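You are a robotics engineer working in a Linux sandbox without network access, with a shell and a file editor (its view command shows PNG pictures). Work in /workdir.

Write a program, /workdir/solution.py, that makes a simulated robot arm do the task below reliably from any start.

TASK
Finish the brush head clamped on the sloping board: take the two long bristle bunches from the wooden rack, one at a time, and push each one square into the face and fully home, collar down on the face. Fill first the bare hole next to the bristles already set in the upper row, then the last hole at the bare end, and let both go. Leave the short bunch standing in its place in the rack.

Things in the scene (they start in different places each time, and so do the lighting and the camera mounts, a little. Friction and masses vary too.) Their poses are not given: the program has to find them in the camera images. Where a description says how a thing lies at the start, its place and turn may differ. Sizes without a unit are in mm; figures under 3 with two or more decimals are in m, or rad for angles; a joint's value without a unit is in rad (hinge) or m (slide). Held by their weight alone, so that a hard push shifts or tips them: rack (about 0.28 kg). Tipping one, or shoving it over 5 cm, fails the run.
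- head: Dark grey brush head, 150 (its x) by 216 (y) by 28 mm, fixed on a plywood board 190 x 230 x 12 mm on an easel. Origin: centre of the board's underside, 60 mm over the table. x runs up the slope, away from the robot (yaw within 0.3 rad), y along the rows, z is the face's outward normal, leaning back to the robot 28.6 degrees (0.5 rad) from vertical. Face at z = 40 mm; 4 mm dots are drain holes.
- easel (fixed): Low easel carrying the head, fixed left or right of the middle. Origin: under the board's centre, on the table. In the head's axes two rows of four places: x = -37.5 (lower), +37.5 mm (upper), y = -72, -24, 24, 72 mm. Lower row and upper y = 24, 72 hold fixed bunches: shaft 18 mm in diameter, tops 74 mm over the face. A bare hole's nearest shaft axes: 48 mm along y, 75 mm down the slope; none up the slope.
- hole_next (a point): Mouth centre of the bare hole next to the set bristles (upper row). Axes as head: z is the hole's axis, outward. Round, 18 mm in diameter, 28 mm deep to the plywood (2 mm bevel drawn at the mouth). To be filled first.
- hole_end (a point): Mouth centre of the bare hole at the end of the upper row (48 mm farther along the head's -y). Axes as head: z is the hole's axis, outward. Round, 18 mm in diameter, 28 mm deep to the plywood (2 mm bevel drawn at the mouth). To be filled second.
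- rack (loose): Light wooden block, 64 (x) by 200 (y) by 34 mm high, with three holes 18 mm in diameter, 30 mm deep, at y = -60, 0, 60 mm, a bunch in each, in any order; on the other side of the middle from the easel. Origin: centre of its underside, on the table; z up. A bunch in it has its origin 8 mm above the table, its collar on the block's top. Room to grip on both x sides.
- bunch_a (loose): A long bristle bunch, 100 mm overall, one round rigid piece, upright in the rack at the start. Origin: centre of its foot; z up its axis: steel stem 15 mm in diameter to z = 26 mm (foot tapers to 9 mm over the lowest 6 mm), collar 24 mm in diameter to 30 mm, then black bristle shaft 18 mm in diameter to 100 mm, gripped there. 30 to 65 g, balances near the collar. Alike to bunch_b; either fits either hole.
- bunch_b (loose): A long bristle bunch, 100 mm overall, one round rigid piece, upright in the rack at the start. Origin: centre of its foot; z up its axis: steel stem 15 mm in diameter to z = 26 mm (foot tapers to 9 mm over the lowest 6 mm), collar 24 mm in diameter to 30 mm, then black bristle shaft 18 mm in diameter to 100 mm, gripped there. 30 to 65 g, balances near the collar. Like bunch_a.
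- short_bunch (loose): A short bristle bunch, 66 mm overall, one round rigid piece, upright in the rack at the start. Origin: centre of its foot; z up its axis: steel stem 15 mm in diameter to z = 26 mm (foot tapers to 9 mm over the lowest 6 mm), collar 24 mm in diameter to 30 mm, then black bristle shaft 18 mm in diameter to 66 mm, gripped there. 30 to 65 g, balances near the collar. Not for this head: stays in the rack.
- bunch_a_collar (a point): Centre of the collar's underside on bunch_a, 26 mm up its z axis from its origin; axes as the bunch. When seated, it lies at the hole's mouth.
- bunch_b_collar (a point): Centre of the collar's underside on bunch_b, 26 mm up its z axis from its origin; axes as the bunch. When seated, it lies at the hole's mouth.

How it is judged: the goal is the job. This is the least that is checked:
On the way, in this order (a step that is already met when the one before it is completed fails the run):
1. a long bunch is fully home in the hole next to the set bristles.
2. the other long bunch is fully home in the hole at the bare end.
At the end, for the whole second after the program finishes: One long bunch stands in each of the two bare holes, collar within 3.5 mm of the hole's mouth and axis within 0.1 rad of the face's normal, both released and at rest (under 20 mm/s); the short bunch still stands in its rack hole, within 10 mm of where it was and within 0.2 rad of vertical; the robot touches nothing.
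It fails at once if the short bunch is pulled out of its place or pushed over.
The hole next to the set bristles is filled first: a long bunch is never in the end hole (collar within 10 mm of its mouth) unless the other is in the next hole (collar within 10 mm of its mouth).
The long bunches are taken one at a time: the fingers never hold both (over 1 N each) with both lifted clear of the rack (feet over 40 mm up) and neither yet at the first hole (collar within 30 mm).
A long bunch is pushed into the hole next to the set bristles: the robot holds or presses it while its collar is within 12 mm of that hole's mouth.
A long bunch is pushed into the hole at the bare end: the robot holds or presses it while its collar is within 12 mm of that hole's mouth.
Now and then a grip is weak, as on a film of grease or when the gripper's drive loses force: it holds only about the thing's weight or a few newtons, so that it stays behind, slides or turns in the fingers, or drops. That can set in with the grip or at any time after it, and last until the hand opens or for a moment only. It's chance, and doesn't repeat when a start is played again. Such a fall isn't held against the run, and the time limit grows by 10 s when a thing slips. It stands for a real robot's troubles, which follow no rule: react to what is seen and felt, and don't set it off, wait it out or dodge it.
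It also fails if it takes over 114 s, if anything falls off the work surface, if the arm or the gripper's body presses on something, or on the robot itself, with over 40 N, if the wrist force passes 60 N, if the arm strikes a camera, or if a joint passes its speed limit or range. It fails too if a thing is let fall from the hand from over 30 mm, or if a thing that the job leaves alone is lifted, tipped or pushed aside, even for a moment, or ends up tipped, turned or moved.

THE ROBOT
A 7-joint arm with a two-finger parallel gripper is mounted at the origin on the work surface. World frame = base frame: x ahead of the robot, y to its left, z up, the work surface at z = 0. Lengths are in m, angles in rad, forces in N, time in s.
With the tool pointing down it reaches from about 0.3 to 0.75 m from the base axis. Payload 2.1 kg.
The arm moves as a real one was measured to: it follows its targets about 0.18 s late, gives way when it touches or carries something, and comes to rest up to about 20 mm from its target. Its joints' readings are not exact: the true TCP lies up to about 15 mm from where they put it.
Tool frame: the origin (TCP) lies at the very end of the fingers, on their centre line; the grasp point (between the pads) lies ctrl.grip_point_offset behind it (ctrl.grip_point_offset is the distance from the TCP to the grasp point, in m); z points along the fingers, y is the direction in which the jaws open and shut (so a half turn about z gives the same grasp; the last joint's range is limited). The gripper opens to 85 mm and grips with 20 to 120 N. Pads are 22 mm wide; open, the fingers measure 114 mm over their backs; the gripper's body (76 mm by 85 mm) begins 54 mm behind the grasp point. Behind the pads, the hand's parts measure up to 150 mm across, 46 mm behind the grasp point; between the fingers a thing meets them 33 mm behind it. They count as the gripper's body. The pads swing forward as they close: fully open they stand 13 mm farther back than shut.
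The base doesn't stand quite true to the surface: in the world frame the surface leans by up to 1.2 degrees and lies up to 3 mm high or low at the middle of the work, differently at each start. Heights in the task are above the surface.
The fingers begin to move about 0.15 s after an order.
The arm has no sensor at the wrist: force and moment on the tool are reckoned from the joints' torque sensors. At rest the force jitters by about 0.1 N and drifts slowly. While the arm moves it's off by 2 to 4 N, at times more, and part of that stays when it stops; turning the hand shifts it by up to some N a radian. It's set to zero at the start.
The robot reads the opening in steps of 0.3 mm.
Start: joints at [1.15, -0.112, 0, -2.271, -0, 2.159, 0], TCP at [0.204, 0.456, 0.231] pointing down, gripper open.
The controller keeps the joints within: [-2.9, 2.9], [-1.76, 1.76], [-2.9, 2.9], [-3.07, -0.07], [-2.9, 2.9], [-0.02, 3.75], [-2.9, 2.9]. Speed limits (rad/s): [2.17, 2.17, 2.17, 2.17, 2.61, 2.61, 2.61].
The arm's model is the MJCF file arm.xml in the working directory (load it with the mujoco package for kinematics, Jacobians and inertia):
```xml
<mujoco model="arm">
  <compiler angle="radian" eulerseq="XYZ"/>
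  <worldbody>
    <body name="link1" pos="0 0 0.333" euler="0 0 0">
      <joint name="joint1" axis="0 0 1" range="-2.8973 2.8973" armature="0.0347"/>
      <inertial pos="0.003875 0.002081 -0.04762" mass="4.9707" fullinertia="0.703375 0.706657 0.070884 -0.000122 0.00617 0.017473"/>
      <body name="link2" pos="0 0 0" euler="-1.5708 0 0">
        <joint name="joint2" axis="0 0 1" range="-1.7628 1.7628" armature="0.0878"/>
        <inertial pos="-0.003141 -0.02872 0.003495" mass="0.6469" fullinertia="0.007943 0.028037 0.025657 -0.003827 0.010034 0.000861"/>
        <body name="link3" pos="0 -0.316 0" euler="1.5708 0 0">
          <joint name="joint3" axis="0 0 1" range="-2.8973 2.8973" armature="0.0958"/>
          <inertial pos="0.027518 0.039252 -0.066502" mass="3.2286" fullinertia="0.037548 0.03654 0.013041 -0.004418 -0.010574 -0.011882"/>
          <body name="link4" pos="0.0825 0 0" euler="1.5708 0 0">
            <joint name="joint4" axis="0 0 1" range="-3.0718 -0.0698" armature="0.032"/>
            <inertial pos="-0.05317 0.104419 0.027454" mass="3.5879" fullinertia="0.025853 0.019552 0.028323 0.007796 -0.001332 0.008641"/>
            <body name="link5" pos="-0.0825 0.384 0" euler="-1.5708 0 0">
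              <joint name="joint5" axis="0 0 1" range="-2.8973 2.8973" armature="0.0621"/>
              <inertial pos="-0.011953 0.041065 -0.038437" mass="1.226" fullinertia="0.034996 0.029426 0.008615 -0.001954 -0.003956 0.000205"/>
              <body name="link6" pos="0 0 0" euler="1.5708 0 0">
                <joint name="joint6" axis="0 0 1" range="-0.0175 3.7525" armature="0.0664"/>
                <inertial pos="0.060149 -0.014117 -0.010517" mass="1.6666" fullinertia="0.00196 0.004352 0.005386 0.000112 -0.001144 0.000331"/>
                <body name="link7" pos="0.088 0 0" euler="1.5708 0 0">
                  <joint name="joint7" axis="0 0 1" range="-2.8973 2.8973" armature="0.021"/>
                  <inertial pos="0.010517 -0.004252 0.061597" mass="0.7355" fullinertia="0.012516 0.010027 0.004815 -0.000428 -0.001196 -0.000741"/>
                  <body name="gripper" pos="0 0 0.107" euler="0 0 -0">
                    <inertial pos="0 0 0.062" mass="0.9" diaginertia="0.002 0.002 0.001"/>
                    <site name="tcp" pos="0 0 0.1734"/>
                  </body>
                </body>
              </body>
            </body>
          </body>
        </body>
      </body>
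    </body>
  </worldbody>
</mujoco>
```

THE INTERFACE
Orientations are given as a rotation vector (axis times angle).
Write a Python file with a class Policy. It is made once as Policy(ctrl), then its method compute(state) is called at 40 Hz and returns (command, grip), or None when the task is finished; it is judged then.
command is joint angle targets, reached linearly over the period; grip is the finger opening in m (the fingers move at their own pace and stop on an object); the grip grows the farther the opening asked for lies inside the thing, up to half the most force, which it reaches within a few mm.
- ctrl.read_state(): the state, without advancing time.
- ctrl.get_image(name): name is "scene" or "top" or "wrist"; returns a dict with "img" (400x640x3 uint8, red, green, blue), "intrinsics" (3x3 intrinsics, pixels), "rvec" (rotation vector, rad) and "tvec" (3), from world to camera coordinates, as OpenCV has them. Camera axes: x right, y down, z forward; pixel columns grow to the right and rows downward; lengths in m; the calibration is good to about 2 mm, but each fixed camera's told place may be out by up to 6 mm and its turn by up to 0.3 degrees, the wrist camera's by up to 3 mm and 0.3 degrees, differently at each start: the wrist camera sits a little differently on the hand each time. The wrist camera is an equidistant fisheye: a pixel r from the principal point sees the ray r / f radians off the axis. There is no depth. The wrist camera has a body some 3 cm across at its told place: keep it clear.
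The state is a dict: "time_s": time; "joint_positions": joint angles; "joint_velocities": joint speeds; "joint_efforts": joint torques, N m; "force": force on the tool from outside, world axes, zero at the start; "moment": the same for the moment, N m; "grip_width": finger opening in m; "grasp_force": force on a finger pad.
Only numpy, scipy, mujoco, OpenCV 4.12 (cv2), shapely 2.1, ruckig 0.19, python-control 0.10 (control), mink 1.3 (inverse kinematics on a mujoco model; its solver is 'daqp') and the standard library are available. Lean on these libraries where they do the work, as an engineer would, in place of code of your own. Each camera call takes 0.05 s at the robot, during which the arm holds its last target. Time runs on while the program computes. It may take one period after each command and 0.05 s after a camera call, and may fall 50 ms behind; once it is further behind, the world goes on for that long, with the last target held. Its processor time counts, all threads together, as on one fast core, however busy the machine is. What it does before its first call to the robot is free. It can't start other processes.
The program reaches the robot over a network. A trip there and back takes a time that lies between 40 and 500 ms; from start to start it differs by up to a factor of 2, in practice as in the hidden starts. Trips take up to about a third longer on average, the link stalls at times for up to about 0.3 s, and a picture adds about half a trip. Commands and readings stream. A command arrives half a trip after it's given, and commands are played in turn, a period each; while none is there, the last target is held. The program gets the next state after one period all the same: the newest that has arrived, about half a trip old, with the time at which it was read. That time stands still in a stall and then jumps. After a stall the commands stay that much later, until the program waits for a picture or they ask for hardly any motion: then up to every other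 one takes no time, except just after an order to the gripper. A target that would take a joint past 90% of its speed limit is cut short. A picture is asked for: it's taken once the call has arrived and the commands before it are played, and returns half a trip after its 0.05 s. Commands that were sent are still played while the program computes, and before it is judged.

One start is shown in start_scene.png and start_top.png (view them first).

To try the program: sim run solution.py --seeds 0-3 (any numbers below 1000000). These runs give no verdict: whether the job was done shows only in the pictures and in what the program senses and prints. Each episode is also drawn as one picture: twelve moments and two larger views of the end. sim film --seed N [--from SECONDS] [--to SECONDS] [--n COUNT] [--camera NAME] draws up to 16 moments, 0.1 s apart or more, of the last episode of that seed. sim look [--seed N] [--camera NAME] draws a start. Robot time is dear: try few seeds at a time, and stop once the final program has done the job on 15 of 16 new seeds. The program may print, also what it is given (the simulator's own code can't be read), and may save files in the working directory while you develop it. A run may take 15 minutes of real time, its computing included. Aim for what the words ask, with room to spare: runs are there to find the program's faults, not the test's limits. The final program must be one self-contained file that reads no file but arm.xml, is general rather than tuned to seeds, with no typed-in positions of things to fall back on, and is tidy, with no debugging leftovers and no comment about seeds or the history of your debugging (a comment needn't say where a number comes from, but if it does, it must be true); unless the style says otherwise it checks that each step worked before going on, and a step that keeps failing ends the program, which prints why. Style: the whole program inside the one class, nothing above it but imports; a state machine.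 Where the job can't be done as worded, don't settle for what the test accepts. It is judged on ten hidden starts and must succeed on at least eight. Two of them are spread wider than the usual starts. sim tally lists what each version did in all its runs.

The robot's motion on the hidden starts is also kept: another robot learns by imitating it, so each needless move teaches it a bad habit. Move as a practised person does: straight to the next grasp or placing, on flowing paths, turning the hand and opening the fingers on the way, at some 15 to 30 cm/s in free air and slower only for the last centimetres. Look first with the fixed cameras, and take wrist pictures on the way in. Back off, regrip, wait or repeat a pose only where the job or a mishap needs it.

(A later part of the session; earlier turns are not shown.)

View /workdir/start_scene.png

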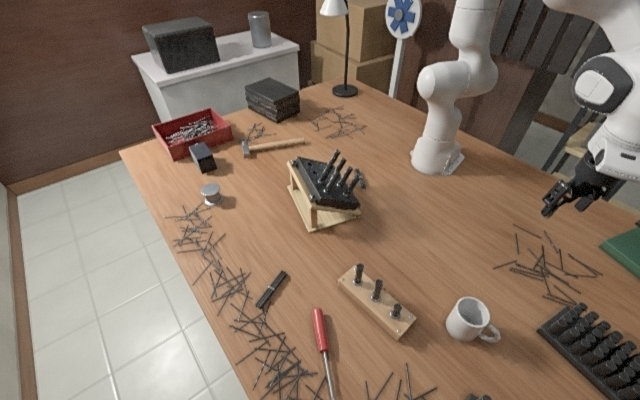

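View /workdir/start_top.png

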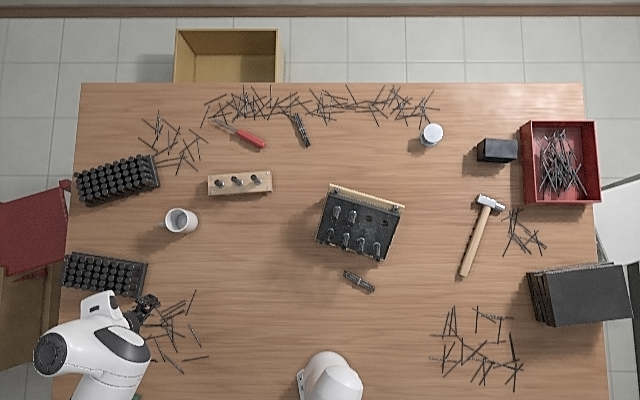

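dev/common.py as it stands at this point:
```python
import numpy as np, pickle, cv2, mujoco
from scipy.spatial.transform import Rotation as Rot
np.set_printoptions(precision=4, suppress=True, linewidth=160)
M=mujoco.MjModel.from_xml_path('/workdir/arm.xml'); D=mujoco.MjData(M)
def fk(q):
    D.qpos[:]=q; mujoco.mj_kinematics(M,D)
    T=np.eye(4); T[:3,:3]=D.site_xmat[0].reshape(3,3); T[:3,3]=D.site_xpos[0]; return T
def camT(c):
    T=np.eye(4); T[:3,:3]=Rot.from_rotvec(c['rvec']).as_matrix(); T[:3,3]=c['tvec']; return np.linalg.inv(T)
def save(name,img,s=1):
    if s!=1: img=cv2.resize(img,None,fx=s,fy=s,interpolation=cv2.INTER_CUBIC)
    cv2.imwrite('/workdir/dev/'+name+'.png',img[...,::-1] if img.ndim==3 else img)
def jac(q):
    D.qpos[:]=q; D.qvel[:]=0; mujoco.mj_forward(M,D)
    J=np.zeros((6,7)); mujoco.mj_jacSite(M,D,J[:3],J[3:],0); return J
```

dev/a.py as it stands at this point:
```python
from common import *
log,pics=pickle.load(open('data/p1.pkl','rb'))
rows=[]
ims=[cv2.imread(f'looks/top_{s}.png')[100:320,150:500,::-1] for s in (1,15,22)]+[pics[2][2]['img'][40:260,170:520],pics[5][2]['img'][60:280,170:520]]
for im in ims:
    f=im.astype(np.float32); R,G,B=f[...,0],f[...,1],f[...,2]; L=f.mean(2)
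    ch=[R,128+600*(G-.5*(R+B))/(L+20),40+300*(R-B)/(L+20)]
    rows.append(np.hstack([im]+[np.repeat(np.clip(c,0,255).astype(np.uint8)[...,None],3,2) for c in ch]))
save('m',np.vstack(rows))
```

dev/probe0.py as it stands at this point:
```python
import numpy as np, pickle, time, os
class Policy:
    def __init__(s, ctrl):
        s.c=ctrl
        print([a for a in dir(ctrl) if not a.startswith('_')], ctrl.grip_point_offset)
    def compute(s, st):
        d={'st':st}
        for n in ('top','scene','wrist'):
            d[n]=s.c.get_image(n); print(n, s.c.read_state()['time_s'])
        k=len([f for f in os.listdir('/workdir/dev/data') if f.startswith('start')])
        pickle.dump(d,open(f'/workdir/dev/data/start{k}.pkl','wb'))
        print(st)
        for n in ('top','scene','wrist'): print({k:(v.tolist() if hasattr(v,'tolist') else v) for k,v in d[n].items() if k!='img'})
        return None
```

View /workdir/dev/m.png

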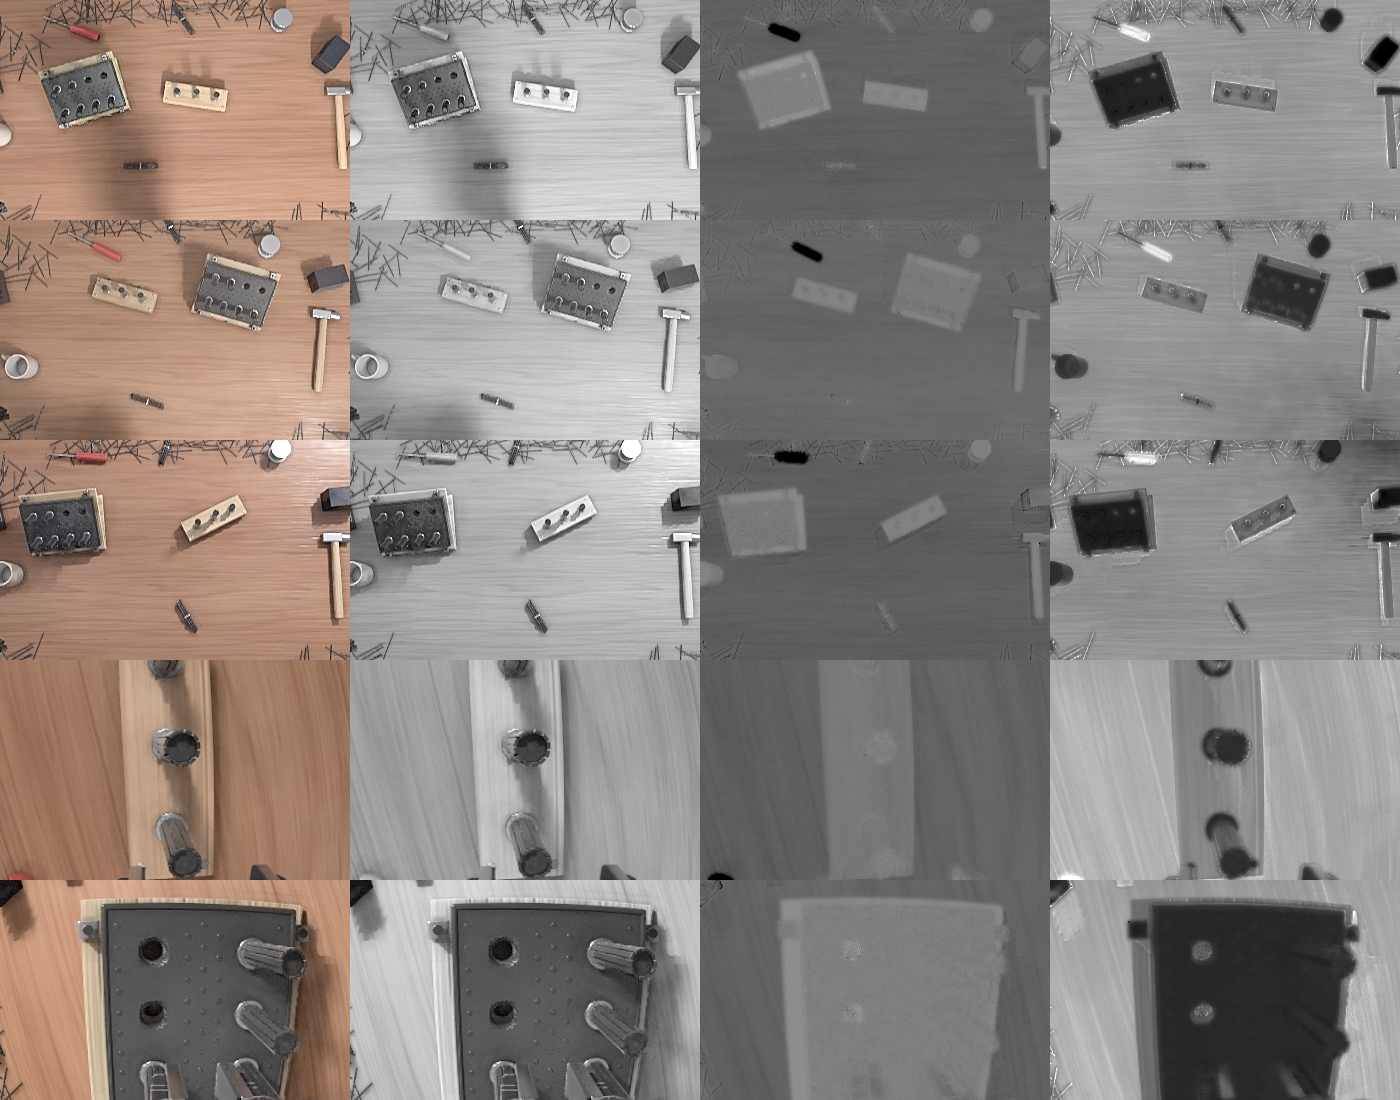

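```bash
cd /workdir/dev; cat > vis.py <<'E'
from types import SimpleNamespace

import cv2
import mujoco
import numpy as np
from scipy.spatial.transform import Rotation


class Policy:
    # Bunch, along its axis from the foot (m).
    LONG, SHORT, STEM, COLLAR_TOP = 0.100, 0.066, 0.026, 0.030
    SHAFT_R, COLLAR_R, STEM_R, HOLE_R = 0.009, 0.012, 0.0075, 0.009
    # Rack and head, in their own axes.
    RACK_HALF, RACK_TOP, RACK_FOOT = (0.032, 0.100), 0.034, 0.008
    SLOTS = (-0.060, 0.0, 0.060)
    HEAD_HALF, BOARD_HALF, BOARD_TOP, FACE = (0.075, 0.108), (0.095, 0.115), 0.012, 0.040
    HEAD_HEIGHT, SLOPE = 0.060, 0.5
    HOLES = ((0.0375, -0.024), (0.0375, -0.072))
    SET_BUNCHES = ((0.0375, 0.024), (0.0375, 0.072), (-0.0375, -0.072), (-0.0375, -0.024),
                   (-0.0375, 0.024), (-0.0375, 0.072))
    WORK_AREA = ((0.20, 0.90), (-0.55, 0.55))
    # Picture channels.
    BRIGHT, YELLOW, WARM = 0, 1, 2
    HAND_ROW = 275

    # ------------------------------------------------------------------ geometry

    @staticmethod
    def frame(position=(0, 0, 0), rotvec=(0, 0, 0)):
        pose = np.eye(4)
        pose[:3, :3] = cv2.Rodrigues(np.array(rotvec, float))[0]
        pose[:3, 3] = position
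        return pose

    @staticmethod
    def apply(pose, points):
        return np.asarray(points) @ pose[:3, :3].T + pose[:3, 3]

    @staticmethod
    def turn_between(a, b):
        """Rotation vector, in world axes, that takes pose a's axes to pose b's."""
        return Rotation.from_matrix(b[:3, :3] @ a[:3, :3].T).as_rotvec()

    # -------------------------------------------------------------------- vision

    def make_view(self, shot, fisheye):
        red, green, blue = cv2.split(shot["img"].astype(np.float32))
        light = (red + green + blue) / 3 + 20
        channels = (np.log(light), 5 * (green - (red + blue) / 2) / light, 1.5 * (red - blue) / light)
        k = np.asarray(shot["intrinsics"])
        return SimpleNamespace(
            channels=[cv2.GaussianBlur(c, (0, 0), s) for c, s in zip(channels, (0.6, 1.0, 0.8))],
            pose=np.linalg.inv(self.frame(shot["tvec"], shot["rvec"])),
            focal=k[0, 0], centre=k[:2, 2], fisheye=fisheye, hand=None)

    def project(self, view, pose, points):
        """Pixels of points given in the axes of pose."""
        p = self.apply(np.linalg.inv(view.pose) @ pose, points)
        if view.fisheye:
            radius = np.hypot(p[..., 0], p[..., 1]) + 1e-9
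            scale = np.arctan2(radius, p[..., 2]) / radius
        else:
            scale = 1 / p[..., 2]
        return view.centre + view.focal * scale[..., None] * p[..., :2]

    @staticmethod
    def sample(image, pixels):
        pixels = pixels.astype(np.float32)
        return cv2.remap(image, pixels, None, cv2.INTER_LINEAR, borderMode=cv2.BORDER_REPLICATE)

    # A model is a table of edge points: position, tangent (inside on its left), the channel
    # that shows the edge, and the sign of that channel's step from inside to outside.

    @staticmethod
    def segment(a, b, channel, sign, spacing=0.005):
        a, b = np.array(a, float), np.array(b, float)
        length = np.linalg.norm(b - a)
        n = max(2, round(length / spacing))
        points = a + np.outer((np.arange(n) + 0.5) / n, b - a)
        return np.c_[points, np.tile(np.r_[(b - a) / length, channel, sign], (n, 1))]

    @staticmethod
    def circle(centre, radius, channel, sign, n=24):
        angle = np.arange(n) * 2 * np.pi / n
        c, s, zero = np.cos(angle), np.sin(angle), np.zeros(n)
        return np.c_[centre + radius * np.c_[c, s, zero], -s, c, zero, zero + channel, zero + sign]

    def flanks(self, eye, x, y, low, high, radius, channel, sign):
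        """The two silhouette lines of an upright cylinder."""
        dx, dy = radius * np.array([y - eye[1], eye[0] - x]) / np.hypot(eye[0] - x, eye[1] - y)
        return np.r_[self.segment((x + dx, y + dy, low), (x + dx, y + dy, high), channel, sign),
                     self.segment((x - dx, y - dy, high), (x - dx, y - dy, low), channel, sign)]

    def box_outline(self, eye, half, low, high, channel, sign):
        """A box's outline from above: a side that faces the eye shows its lower edge."""
        corners = np.array([(1, -1), (1, 1), (-1, 1), (-1, -1)]) * half
        rows = []
        for a, b in zip(corners, np.roll(corners, -1, axis=0)):
            middle = (a + b) / 2
            z = low if (eye[:2] - middle) @ middle > 0 else high
            rows.append(self.segment((*a, z), (*b, z), channel, sign, 0.006))
        return np.vstack(rows)

    @staticmethod
    def hidden(points, eye, cylinders):
        """Which points lie behind one of the upright cylinders (x, y, low, high, radius)."""
        c = np.array(cylinders, float)[None]
        start, ray = points[:, None], (eye - points)[:, None]
        ta, tb = ((c[..., i] - start[..., 2]) / ray[..., 2] for i in (2, 3))
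        near, far = np.maximum(np.minimum(ta, tb), 0.004), np.maximum(ta, tb)
        offset = c[..., :2] - start[..., :2]
        t = np.clip((offset * ray[..., :2]).sum(-1) / (ray[..., :2] ** 2).sum(-1), near, far)
        gap = np.linalg.norm(offset - t[..., None] * ray[..., :2], axis=-1)
        return ((gap < c[..., 4]) & (far > near)).any(1)

    def standing_bunch(self, eye, x, y, foot, length):
        """Edges and solids of an upright bunch seen against wood."""
        collar, top = foot + self.COLLAR_TOP, foot + length
        rim = self.circle((x, y, top), self.SHAFT_R, self.BRIGHT, 1)
        beyond = rim[:, :3] + 0.003 * (rim[:, :3] - (x, y, top)) / self.SHAFT_R
        rim = rim[~self.hidden(beyond - eye * 0 + (beyond - eye) * 0.5, eye, [(x, y, collar, top, self.SHAFT_R)])]
        edges = np.r_[rim, self.circle((x, y, collar - 0.002), self.COLLAR_R, self.WARM, 1),
                      self.flanks(eye, x, y, collar + 0.01, top, self.SHAFT_R, self.WARM, 1)]
        return edges, (x, y, collar, top, self.SHAFT_R - 0.0003)

    def rack_model(self, eye, lengths):
        parts = [self.standing_bunch(eye, 0, y, self.RACK_FOOT, length)
                 for y, length in zip(self.SLOTS, lengths) if length]
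        edges = np.vstack([self.box_outline(eye, self.RACK_HALF, 0, self.RACK_TOP, self.YELLOW, -1)]
                          + [p[0] for p in parts])
        return edges[~self.hidden(edges[:, :3], eye, [p[1] for p in parts])]

    def head_model(self, eye, filled):
        bunches = self.SET_BUNCHES + self.HOLES[:filled]
        collar = self.FACE + self.COLLAR_TOP - self.STEM
        edges = [self.box_outline(eye, self.HEAD_HALF, self.BOARD_TOP, self.FACE, self.BRIGHT, 1)]
        edges += [self.circle((*h, self.FACE - 0.001), self.HOLE_R, self.BRIGHT, 1, 32) for h in self.HOLES[filled:]]
        edges += [self.circle((*b, collar), self.COLLAR_R, self.BRIGHT, -1) for b in bunches]
        edges = np.vstack(edges)
        top = self.FACE + self.LONG - self.STEM
        return edges[~self.hidden(edges[:, :3], eye, [(*b, collar, top, self.SHAFT_R + 0.001) for b in bunches])]

    def visible_edges(self, view, pose, model):
        """The model's edge points that the view shows, with their pixels and outward normals."""
        edges = model(self.apply(np.linalg.inv(pose), view.pose[:3, 3]))
        pixels = self.project(view, pose, edges[:, :3])
        height, width = view.channels[0].shape
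        keep = ((pixels > 3) & (pixels < (width - 4, self.HAND_ROW if view.fisheye else height - 4))).all(1)
        if view.hand:
            to_tool = np.linalg.inv(view.tool)
            keep &= ~self.hidden(self.apply(to_tool @ pose, edges[:, :3]),
                                 self.apply(to_tool, view.pose[:3, 3]), view.hand)
        edges, pixels = edges[keep], pixels[keep]
        along = self.project(view, pose, edges[:, :3] + 1e-4 * edges[:, 3:6]) - pixels
        along /= np.linalg.norm(along, axis=1, keepdims=True) + 1e-12
        return edges, pixels, along[:, ::-1] * (-1, 1)

    def edge_strength(self, view, edges, pixels, normals):
        """Signed step across each edge point, for several pixels (edge, candidate, 2) apiece."""
        strength = np.zeros(pixels.shape[:2], np.float32)
        for index, image in enumerate(view.channels):
            rows = edges[:, 6] == index
            if rows.any():
                p, n = pixels[rows], normals[rows, None].astype(np.float32)
                strength[rows] = self.sample(image, p + n) - self.sample(image, p - n)
        return strength * edges[:, 7:8].astype(np.float32)

    def search(self, view, pose, model, reach, step):
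        """Best shift of pose, on a grid along its own axes, and its mean edge evidence."""
        edges, pixels, normals = self.visible_edges(view, pose, model)
        if len(edges) < 8:
            return pose, 0.0
        axes = [np.arange(-round(r / s), round(r / s) + 1) * s for r, s in zip(reach, step)]
        shifts = np.stack(np.meshgrid(*axes), -1).reshape(-1, 3)
        slope = np.stack([(self.project(view, pose, edges[:, :3] + d) - pixels) / 1e-3
                          for d in 1e-3 * np.eye(3)], 1)
        moved = pixels[:, None].astype(np.float32) + shifts.astype(np.float32) @ slope.astype(np.float32)
        score = np.clip(self.edge_strength(view, edges, moved, normals), -0.1, 0.2).mean(0) / 0.2
        return pose @ self.frame(shifts[score.argmax()]), float(score.max())

    def fit(self, view, pose, model, sigma, reaches=(4, 3, 2, 2)):
        """Pull pose onto the picture's edges. sigma: how far it may shift and turn in its own
        axes. Returns the pose and the share of edge points that were found."""
        sigma, total, share = np.maximum(sigma, 1e-7), np.zeros(6), 0.0
        for reach in reaches:
            edges, pixels, normals = self.visible_edges(view, pose, model)
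            if len(edges) < 8:
                return pose, 0.0
            offsets = np.arange(-reach - 0.5, reach + 0.6, 0.5)
            profile = self.edge_strength(view, edges, pixels[:, None] + offsets[:, None] * normals[:, None], normals)
            peak = (profile * np.exp(-0.5 * (offsets / reach) ** 2))[:, 1:-1].argmax(1) + 1
            before, best, after = (profile[np.arange(len(edges)), peak + i] for i in (-1, 0, 1))
            bend = np.minimum(before - 2 * best + after, -1e-4)
            error = offsets[peak] + 0.5 * np.clip(0.5 * (before - after) / bend, -2, 2)
            trust = np.clip((best - 0.03) / 0.12, 0, 1)
            jacobian = np.stack([((self.project(view, pose @ self.frame(d[:3], d[3:]), edges[:, :3]) - pixels)
                                  * normals).sum(1) / 1e-4 for d in 1e-4 * np.eye(6)], 1)
            step = np.zeros(6)
            for _ in range(4):
                weight = trust / (1 + ((error - jacobian @ step) / (0.3 * reach)) ** 2) ** 2
                step = np.linalg.solve(jacobian.T @ (weight[:, None] * jacobian) + np.diag(sigma ** -2.0),
                                       jacobian.T @ (weight * error) - total / sigma ** 2)
            pose, total = pose @ self.frame(step[:3], step[3:]), total + step
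            share = float(np.mean((np.abs(error - jacobian @ step) < 1.0) & (trust > 0.2)))
        return pose, share

    def plan_view(self, view, channel, height, cell):
        """A channel resampled on a level plane over the work area: rows along x, columns along y."""
        xs, ys = (np.arange(*limits, cell) for limits in self.WORK_AREA)
        grid = np.stack(np.meshgrid(xs, ys, [height], indexing="ij"), -1)[:, :, 0]
        return self.sample(view.channels[channel], self.project(view, np.eye(4), grid)), grid

    @staticmethod
    def find_rectangle(evidence, grid, half, yaws):
        """Place and yaw of the rectangle that stands out most from a band around it."""
        cell, band = grid[1, 0, 0] - grid[0, 0, 0], 0.02
        n = round((np.hypot(*half) + band) / cell)
        x, y = np.mgrid[-n:n + 1, -n:n + 1] * cell
        best = (-np.inf, None, None)
        for yaw in yaws:
            c, s = np.cos(yaw), np.sin(yaw)
            outside = np.maximum(np.abs(c * x + s * y) - half[0], np.abs(c * y - s * x) - half[1])
            inner = np.clip(0.5 - outside / cell, 0, 1)
            ring = (1 - inner) * (outside < band)
            score = cv2.filter2D(evidence, -1, (inner / inner.sum() - ring / ring.sum()).astype(np.float32))
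            at = np.unravel_index(score.argmax(), score.shape)
            if score[at] > best[0]:
                best = (score[at], grid[at], yaw)
        return best[1:]

    def find_head(self, top):
        face_height = self.HEAD_HEIGHT + self.FACE * np.cos(self.SLOPE)
        warm, grid = self.plan_view(top, self.WARM, face_height, 0.008)
        grey = np.clip(1.3 - 1.6 * warm / np.median(warm), 0, 1)
        half = (self.HEAD_HALF[0] * np.cos(self.SLOPE), self.HEAD_HALF[1])
        centre, yaw = self.find_rectangle(grey, grid, half, np.arange(-0.6, 0.61, 0.06))
        head = self.frame(centre, (0, 0, yaw)) @ self.frame(rotvec=(0, -self.SLOPE, 0)) @ self.frame((0, 0, -self.FACE))
        level = self.frame(head[:3, 3], (0, 0, yaw))
        tilt = np.linalg.inv(level) @ head

        def model(eye):
            edges = self.head_model(self.apply(np.linalg.inv(tilt), eye), 0)
            return np.c_[self.apply(tilt, edges[:, :3]), edges[:, 3:6] @ tilt[:3, :3].T, edges[:, 6:]]

        level, _ = self.search(top, level, model, (0.015, 0.015, 0), (0.0025, 0.0025, 1))
        level, share = self.fit(top, level, model, (0.02, 0.02, 0, 0, 0, 0.2))
        return level @ tilt, share

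    def find_rack(self, top, head):
        yellow, grid = self.plan_view(top, self.YELLOW, self.RACK_TOP, 0.008)
        yellow = np.clip(yellow - np.median(yellow), 0, 0.25)
        on_easel = np.abs(self.apply(np.linalg.inv(head), grid + (0, 0, 0.02))[..., :2]) < self.BOARD_HALF
        yellow[on_easel.all(-1)] = 0
        centre, yaw = self.find_rectangle(yellow, grid, self.RACK_HALF, np.arange(-1.5, 1.58, 0.08))
        rack = self.frame((*centre[:2], 0), (0, 0, yaw))

        def model(eye):
            return self.rack_model(eye, [self.SHORT] * 3)

        rack, _ = self.search(top, rack, model, (0.01, 0.01, 0), (0.0025, 0.0025, 1))
        return self.fit(top, rack, model, (0.02, 0.02, 0, 0, 0, 0.2))

    def short_evidence(self, view, rack, reach, step):
        """For each slot, how well the view fits a rack with the short bunch in that slot."""
        rack, _ = self.search(view, rack, lambda eye: self.rack_model(eye, [self.SHORT] * 3), reach, step)
        evidence = []
        for y in self.SLOTS:
            short, long = (self.search(view, rack, lambda eye: self.standing_bunch(eye, 0, y, self.RACK_FOOT, length)[0][:0] if 0 else self.top_model(eye, y, length),
                                       (0.002, 0.002, 0), (0.001, 0.001, 1))[1] for length in (self.SHORT, self.LONG))
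            evidence.append(short - long)
        return np.array(evidence)

    def top_model(self, eye, y, length):
        """The last 30 mm of a bunch in the rack."""
        edges = self.standing_bunch(eye, 0, y, self.RACK_FOOT, length)[0]
        edges = edges[edges[:, 2] > self.RACK_FOOT + length - 0.03]
        edges[:, 6] = self.BRIGHT
        return edges
E
cat >> common.py <<'E'
def overlay(P,view,img,items,s=3,crop=None):
    o=cv2.resize(img,None,fx=s,fy=s,interpolation=cv2.INTER_CUBIC)
    for pose,model,col in items:
        e,px,n=P.visible_edges(view,pose,model)
        for p in px: cv2.circle(o,tuple(int(x) for x in np.round(((p+.5)*s-.5)*4)),4,col,-1,cv2.LINE_AA,2)
    if crop: o=o[crop[0]*s:crop[1]*s,crop[2]*s:crop[3]*s]
    return o
E
cat > a.py <<'E'
from common import *
import time
from vis import Policy
P=Policy()
d=pickle.load(open('data/start0.pkl','rb'))
outs=[]
for s in range(24):
    shot=dict(d['top']); shot['img']=cv2.imread(f'looks/top_{s}.png')[...,::-1].copy()
    t=time.process_time(); v=P.make_view(shot,False); h,a=P.find_head(v); r,b=P.find_rack(v,h)
    print(s,h[:3,3],round(a,2),r[:3,3],round(b,2),round(time.process_time()-t,3))
    outs.append(overlay(P,v,shot['img'],[(h,lambda e:P.head_model(e,0),(0,255,0)),(r,lambda e:P.rack_model(e,[.066]*3),(0,0,255))],2,(130,290,160,460)))
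save('m',np.vstack([np.hstack(outs[i*3:i*3+3]) for i in range(4)]))
for k in (0,1):
    d=pickle.load(open(f'data/start{k}.pkl','rb'))
    v=P.make_view(d['top'],False); h,a=P.find_head(v); r,b=P.find_rack(v,h)
    print(P.short_evidence(v,r,(0,0,0),(1,1,1)),P.short_evidence(P.make_view(d['scene'],False),r,(.02,.02,0),(.002,.002,1)))
E
OMP_NUM_THREADS=1 python a.py
```

View /workdir/dev/m.png

```text
0 [ 0.445  -0.2251  0.06  ] 0.9 [0.4605 0.5413 0.    ] 0.15 0.124
1 [0.5732 0.257  0.06  ] 0.8 [ 0.5552 -0.0809 -0.    ] 0.68 0.121
2 [ 0.5985 -0.1892  0.06  ] 0.73 [ 0.6294  0.2895 -0.    ] 0.62 0.113
3 [0.474  0.1773 0.06  ] 0.77 [ 0.5752 -0.3035  0.    ] 0.49 0.11
4 [ 0.5172 -0.2411  0.06  ] 0.75 [0.5794 0.0462 0.    ] 0.51 0.104
5 [0.5836 0.1478 0.06  ] 0.71 [ 0.4529 -0.0798  0.    ] 0.72 0.105
6 [ 0.5994 -0.3035  0.06  ] 0.36 [ 0.4432  0.2506 -0.    ] 0.66 0.104
7 [0.4579 0.1183 0.06  ] 0.94 [ 0.4244  0.5379 -0.    ] 0.2 0.102
8 [ 0.5395 -0.1991  0.06  ] 0.77 [ 0.5495  0.1865 -0.    ] 0.7 0.102
9 [0.6015 0.155  0.06  ] 0.73 [ 0.4728 -0.1544  0.    ] 0.69 0.106
10 [ 0.6475 -0.1384  0.06  ] 0.74 [ 0.483   0.2209 -0.    ] 0.63 0.108
11 [ 0.4304 -0.2522  0.06  ] 0.77 [ 0.4667  0.2496 -0.    ] 0.62 0.108
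12 [0.6079 0.1521 0.06  ] 0.76 [ 0.435  -0.2108  0.    ] 0.69 0.108
13 [0.5146 0.1385 0.06  ] 0.83 [ 0.5283 -0.2225  0.    ] 0.55 0.11
14 [0.6228 0.2604 0.06  ] 0.7 [ 0.4508 -0.2667 -0.    ] 0.59 0.106
15 [ 0.6233 -0.2025  0.06  ] 0.82 [ 0.6237  0.142  -0.    ] 0.67 0.107
16 [0.5525 0.0811 0.06  ] 0.79 [ 0.5171 -0.1578  0.    ] 0.66 0.109
17 [ 0.5602 -0.2487  0.06  ] 0.88 [ 0.4979  0.2365 -0.    ] 0.63 0.107
18 [0.5492 0.1331 0.06  ] 0.74 [ 0.4371 -0.1248  0.    ] 0.67 0.107
19 [0.5167 0.316  0.06  ] 0.76 [ 0.485  -0.1437 -0.    ] 0.65 0.102
20 [0.4764 0.1663 0.06  ] 0.8 [ 0.4563 -0.2987 -0.    ] 0.52 0.105
21 [ 0.4203 -0.2879  0.06  ] 0.62 [ 0.5397  0.207  -0.    ] 0.61 0.103
22 [0.5911 0.3218 0.06  ] 0.4 [ 0.6127 -0.1401 -0.    ] 0.62 0.09
23 [ 0.5018 -0.1174  0.06  ] 0.61 [0.5143 0.191  0.    ] 0.62 0.081
[0.4209 0.1113 0.1118] [-0.0553  0.4581 -0.0304]
[-0.0167 -0.0168  0.    ] [-0.1773 -0.1443  0.9488]
```

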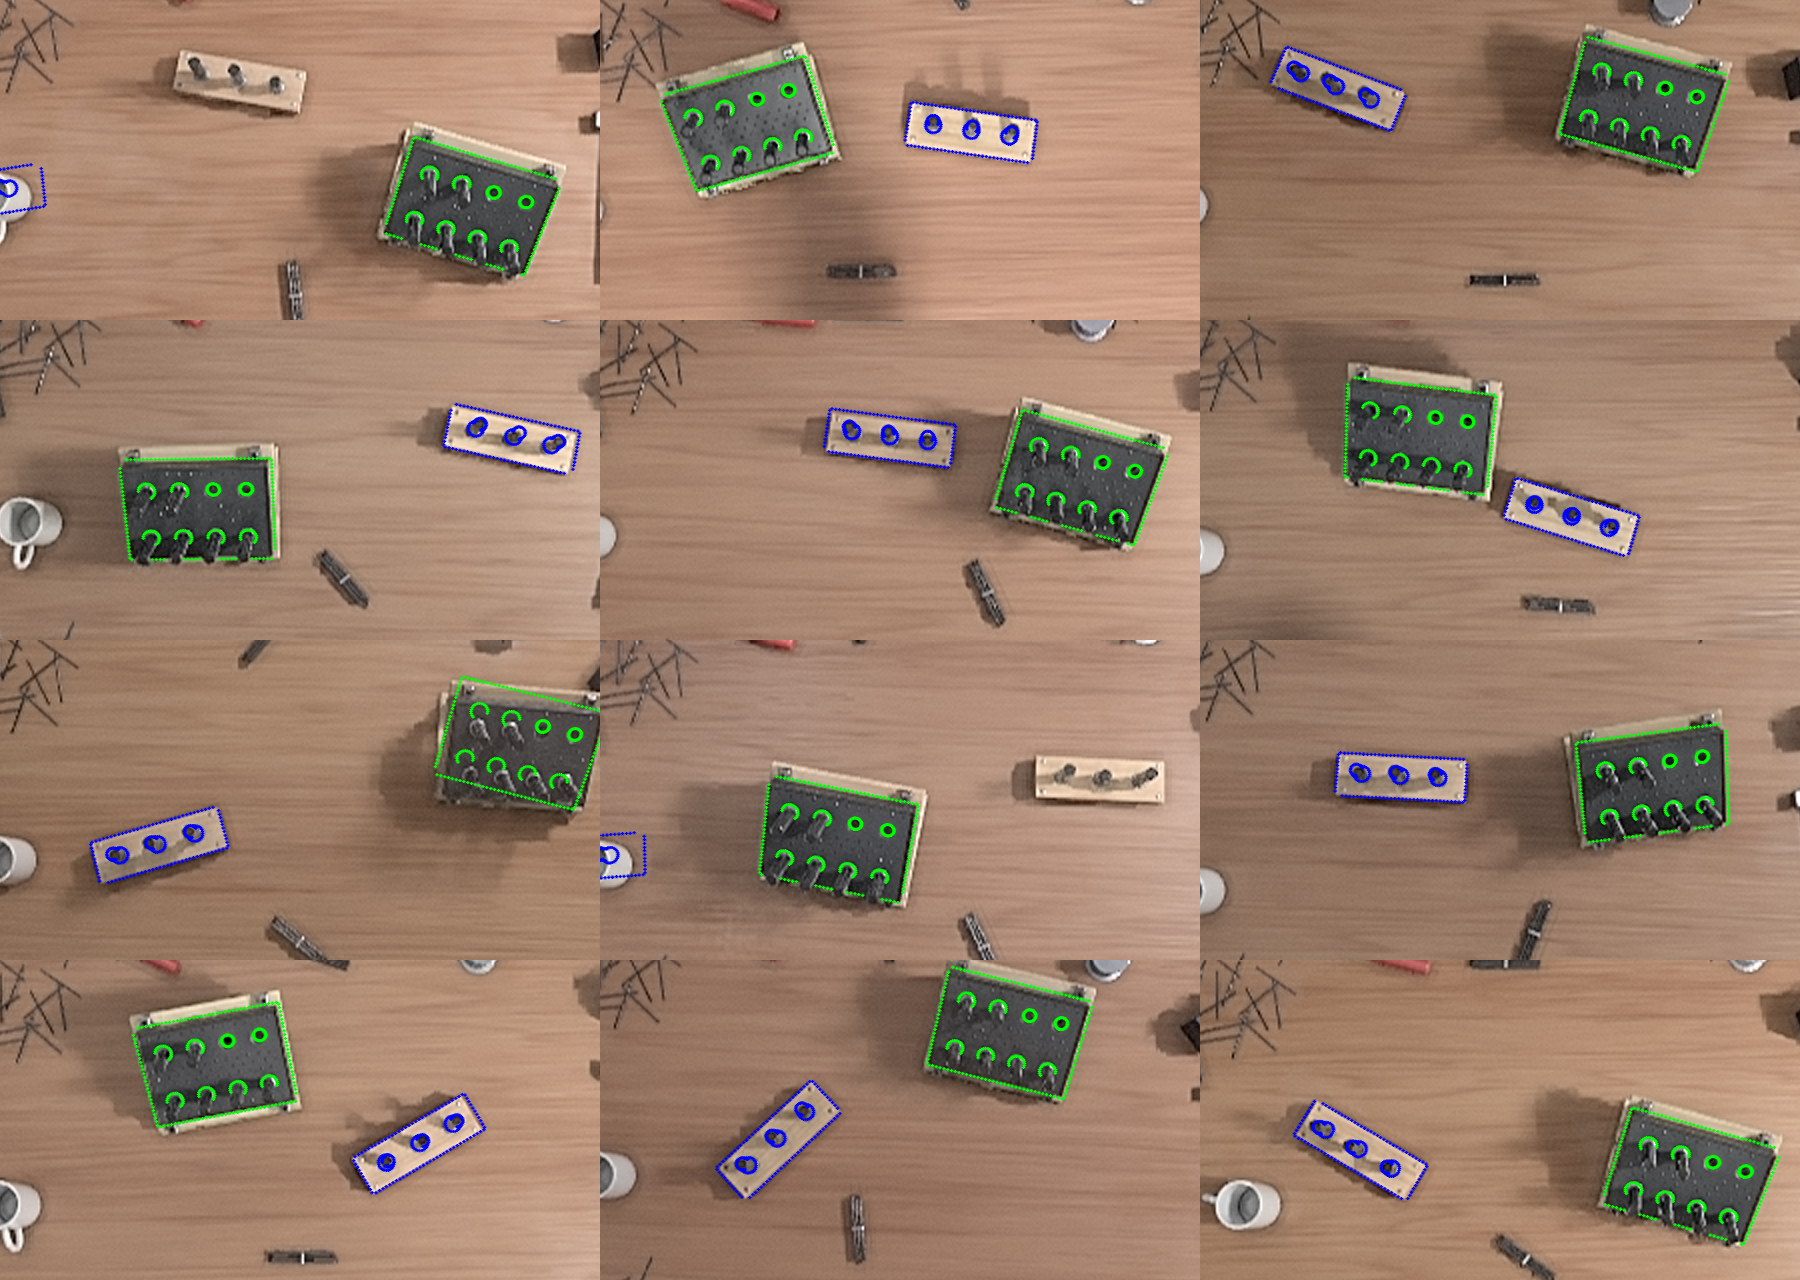

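```bash
cd /workdir/dev; python - <<'E'
s=open('vis.py').read()
a=s.index('    @staticmethod\n    def find_rectangle'); 
s=s[:a]+'''    @staticmethod
    def rectangles(evidence, grid, half, yaws):
        """Places and yaws, best first, of rectangles that stand out from a band around them."""
        cell, band = grid[1, 0, 0] - grid[0, 0, 0], 0.02
        n = round((np.hypot(*half) + band) / cell)
        x, y = np.mgrid[-n:n + 1, -n:n + 1] * cell
        scores = []
        for yaw in yaws:
            c, s = np.cos(yaw), np.sin(yaw)
            outside = np.maximum(np.abs(c * x + s * y) - half[0], np.abs(c * y - s * x) - half[1])
            inner = np.clip(0.5 - outside / cell, 0, 1)
            ring = (1 - inner) * (outside < band)
            kernel = (inner / inner.sum() - ring / ring.sum()).astype(np.float32)
            scores.append(cv2.filter2D(evidence, -1, kernel, borderType=cv2.BORDER_CONSTANT))
        score, turn = np.max(scores, 0), np.argmax(scores, 0)
        for _ in range(4):
            at = np.unravel_index(score.argmax(), score.shape)
            yield grid[at], yaws[turn[at]]
            score[np.linalg.norm(grid - grid[at], axis=-1) < 0.06] = -np.inf

    def locate(self, top, candidates, model, reach):
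        """The first candidate (origin, yaw) at which the top picture bears the model out."""
        for origin, yaw in candidates:
            tries = [self.search(top, self.frame(origin, (0, 0, yaw + turn)), model,
                                 (reach, reach, 0), (0.003, 0.003, 1)) for turn in (-0.12, -0.06, 0, 0.06, 0.12)]
            pose, share = self.fit(top, max(tries, key=lambda t: t[1])[0], model, (0.02, 0.02, 0, 0, 0, 0.2), (3, 2, 2))
            self.share=share
            if share > 0.4:
                return pose
        return None

    def find_head(self, top):
        tilt = self.frame(rotvec=(0, -self.SLOPE, 0))
        face = self.apply(tilt, (0, 0, self.FACE))
        warm, grid = self.plan_view(top, self.WARM, self.HEAD_HEIGHT + face[2], 0.008)
        grey = np.clip(1.6 - 2 * warm / np.median(warm), 0, 1)
        half = (self.HEAD_HALF[0] * np.cos(self.SLOPE), self.HEAD_HALF[1])
        candidates = ((self.apply(self.frame(centre, (0, 0, yaw)), -face), yaw)
                      for centre, yaw in self.rectangles(grey, grid, half, np.arange(-0.6, 0.61, 0.075)))

        def model(eye):
            edges = self.head_model(eye @ tilt[:3, :3], 0)
            return np.c_[self.apply(tilt, edges[:, :3]), self.apply(tilt, edges[:, 3:6]), edges[:, 6:]]

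        easel = self.locate(top, candidates, model, 0.024)
        return None if easel is None else easel @ tilt

    def find_rack(self, top, head):
        yellow, grid = self.plan_view(top, self.YELLOW, self.RACK_TOP, 0.008)
        warm, _ = self.plan_view(top, self.WARM, self.RACK_TOP, 0.008)
        pale_wood = np.clip(yellow - np.median(yellow), 0, 0.2) * (warm > 0.4 * np.median(warm))
        on_easel = np.abs(self.apply(np.linalg.inv(head), grid + (0, 0, 0.02))[..., :2]) < self.BOARD_HALF
        pale_wood[on_easel.all(-1)] = 0
        candidates = ((centre * (1, 1, 0), yaw)
                      for centre, yaw in self.rectangles(pale_wood, grid, self.RACK_HALF, np.arange(-1.5, 1.6, 0.1)))
        return self.locate(top, candidates, lambda eye: self.rack_model(eye, [self.SHORT] * 3), 0.015)

    def shaft_end_model(self, eye, y, length):
        """The last 30 mm of a bunch in the rack."""
        edges = self.standing_bunch(eye, 0, y, self.RACK_FOOT, length)[0]
        edges = edges[edges[:, 2] > self.RACK_FOOT + length - 0.03]
        edges[:, 6] = self.BRIGHT
        return edges

    def shortness(self, view, rack):
        """For each slot, how much better a short bunch fits the view than a long one."""
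        fits = [[self.search(view, rack, lambda eye: self.shaft_end_model(eye, y, length),
                             (0.002, 0.002, 0), (0.001, 0.001, 1))[1]
                 for length in (self.SHORT, self.LONG)] for y in self.SLOTS]
        return np.array(fits) @ (1, -1)
'''
s=s.replace('''        beyond = rim[:, :3] + 0.003 * (rim[:, :3] - (x, y, top)) / self.SHAFT_R
        rim = rim[~self.hidden(beyond - eye * 0 + (beyond - eye) * 0.5, eye, [(x, y, collar, top, self.SHAFT_R)])]
''','''        rim = rim[((eye - rim[:, :3]) * (rim[:, :3] - (x, y, top))).sum(1) < 0]
''')
open('vis.py','w').write(s)
E
cat > a.py <<'E'
from common import *
import time
from vis import Policy
P=Policy()
d=pickle.load(open('data/start0.pkl','rb'))
outs=[]
for s in range(24):
    shot=dict(d['top']); shot['img']=cv2.imread(f'looks/top_{s}.png')[...,::-1].copy()
    t=time.process_time(); v=P.make_view(shot,False); h=P.find_head(v); a=P.share; r=P.find_rack(v,h); b=P.share
    print(s,h[:3,3],round(a,2),r[:3,3],round(b,2),round(time.process_time()-t,3))
for k in (0,1):
    d=pickle.load(open(f'data/start{k}.pkl','rb'))
    v=P.make_view(d['top'],False); h=P.find_head(v); r=P.find_rack(v,h)
    v2=P.make_view(d['scene'],False); r2,sc=P.search(v2,r,lambda e:P.rack_model(e,[.066]*3),(.024,.024,0),(.002,.002,1))
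    print(P.shortness(v,r),P.shortness(v2,r2),sc,r2[:3,3]-r[:3,3])
d=pickle.load(open(f'data/start0.pkl','rb'));v=P.make_view(d['top'],False); h=P.find_head(v); r=P.find_rack(v,h)
print(h,r)
log,pics=pickle.load(open('data/p1.pkl','rb'))
outs=[]
for i in range(7):
    v=P.make_view(pics[i][2],True); v.tool=v.pose@np.linalg.inv(np.linalg.inv(fk(d['st']['joint_positions']))@camT(d['wrist']))
    w=pics[i][3]['grip_width']; v.hand=[(0,s*(w/2+.006),-.1,0,.016) for s in (1,-1)]
    pose,m=(r,lambda e:P.rack_model(e,[.066,.1,.1])) if i<4 else (h,lambda e:P.head_model(e,0))
    t=time.process_time()
    p,sc=P.search(v,pose,m,(.027,.027,.018),(.003,.003,.006)); p,sh=P.fit(v,p,m,(.02,.02,.02,.02,.02,.05),(6,4,3,2,2))
    e=np.linalg.inv(pose)@p
    print(i,round(sc,2),round(sh,2),e[:3,3],Rot.from_matrix(e[:3,:3]).as_rotvec(),P.shortness(v,p) if i<4 else P.apply(p,(.0375,-.024,.04)),time.process_time()-t)
    outs.append(overlay(P,v,pics[i][2]['img'],[(p,m,(0,255,0))],3,(0,300,230,500)))
save('m',np.hstack([outs[2],outs[5]]))
E
OMP_NUM_THREADS=1 python a.py
```

View /workdir/dev/m.png

```text
0 [ 0.4451 -0.2251  0.06  ] 0.91 [0.6416 0.1251 0.    ] 0.61 0.141
1 [0.5733 0.257  0.06  ] 0.8 [ 0.5551 -0.0807 -0.    ] 0.72 0.137
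2 [ 0.5985 -0.1891  0.06  ] 0.73 [ 0.6279  0.2861 -0.    ] 0.66 0.138
3 [0.474  0.1772 0.06  ] 0.76 [ 0.5729 -0.3068 -0.    ] 0.53 0.136
4 [ 0.5173 -0.2411  0.06  ] 0.76 [ 0.5776  0.0443 -0.    ] 0.65 0.135
5 [0.5837 0.1474 0.06  ] 0.69 [ 0.4527 -0.0796  0.    ] 0.68 0.138
6 [ 0.5877 -0.3031  0.06  ] 0.82 [ 0.4435  0.2499 -0.    ] 0.67 0.135
7 [0.4579 0.1183 0.06  ] 0.94 [ 0.5435 -0.2858 -0.    ] 0.55 0.137
8 [ 0.5395 -0.1992  0.06  ] 0.77 [ 0.5495  0.1864 -0.    ] 0.7 0.135
9 [0.6014 0.155  0.06  ] 0.74 [ 0.4728 -0.1545  0.    ] 0.67 0.136
10 [ 0.6475 -0.1384  0.06  ] 0.74 [ 0.4837  0.2198 -0.    ] 0.6 0.135
11 [ 0.4305 -0.2522  0.06  ] 0.77 [ 0.4663  0.2488 -0.    ] 0.62 0.136
12 [0.6078 0.1521 0.06  ] 0.77 [ 0.4347 -0.2133  0.    ] 0.64 0.136
13 [0.5146 0.1385 0.06  ] 0.83 [ 0.5282 -0.2218  0.    ] 0.55 0.137
14 [0.6228 0.2604 0.06  ] 0.7 [ 0.451  -0.2661 -0.    ] 0.56 0.134
15 [ 0.6234 -0.2025  0.06  ] 0.83 [ 0.6238  0.142  -0.    ] 0.68 0.136
16 [0.5524 0.0812 0.06  ] 0.79 [ 0.517  -0.1583  0.    ] 0.69 0.138
17 [ 0.5602 -0.2487  0.06  ] 0.85 [ 0.4981  0.2361 -0.    ] 0.63 0.138
18 [0.5492 0.1331 0.06  ] 0.75 [ 0.4368 -0.1264  0.    ] 0.65 0.136
19 [0.5166 0.3159 0.06  ] 0.73 [ 0.4849 -0.1436  0.    ] 0.65 0.134
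20 [0.4764 0.1663 0.06  ] 0.8 [ 0.4564 -0.2981 -0.    ] 0.51 0.134
21 [ 0.4203 -0.2879  0.06  ] 0.6 [0.5395 0.2064 0.    ] 0.6 0.136
22 [0.5917 0.3269 0.06  ] 0.5 [ 0.6126 -0.14   -0.    ] 0.6 0.134
23 [ 0.5011 -0.1172  0.06  ] 0.61 [ 0.5149  0.1875 -0.    ] 0.69 0.131
[ 0.6415  0.     -0.2147] [ 0.9108 -0.084  -0.0024] 0.17994625866413116 [-0.0176 -0.0069 -0.    ]
[-0.0071 -0.0057  0.    ] [-0.2188 -0.1901  0.9609] 0.2843088209629059 [ 0.0112  0.0062 -0.    ]
[[ 0.8382  0.2963 -0.4579  0.4452]
 [-0.26    0.9551  0.1421 -0.2252]
 [ 0.4794 -0.      0.8776  0.06  ]
 [ 0.      0.      0.      1.    ]] [[ 0.9831  0.183  -0.      0.6419]
 [-0.183   0.9831 -0.      0.1251]
 [-0.      0.      1.      0.    ]
 [ 0.      0.      0.      1.    ]]
0 0.47 0.7 [0.0005 0.0006 0.0144] [ 0.0089 -0.0125  0.0205] [ 0.7123 -0.1563 -0.4226] 0.059485502000000245
1 0.46 0.71 [0.0002 0.0001 0.0144] [0.0116 0.0001 0.022 ] [ 0.7311 -0.1646 -0.5306] 0.043571727999999865
2 0.38 0.66 [-0.0006  0.0001  0.0139] [0.0077 0.0007 0.0224] [ 0.7121 -0.3555 -0.1959] 0.036598264000000214
3 0.5 0.74 [ 0.001  -0.0003  0.0153] [ 0.0077 -0.0048  0.0212] [ 0.6635 -0.0915 -0.6056] 0.04435526299999992
4 0.61 0.69 [ 0.0054 -0.0065  0.0084] [0.0071 0.003  0.0219] [ 0.4507 -0.2582  0.1231] 0.03286241500000031
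5 0.7 0.67 [ 0.0045 -0.0058  0.0071] [0.0097 0.0138 0.0198] [ 0.4513 -0.2579  0.1213] 0.02929110600000051
6 0.62 0.64 [ 0.0044 -0.0063  0.0072] [0.0064 0.0083 0.0207] [ 0.4507 -0.2581  0.1215] 0.028467265999999825
```

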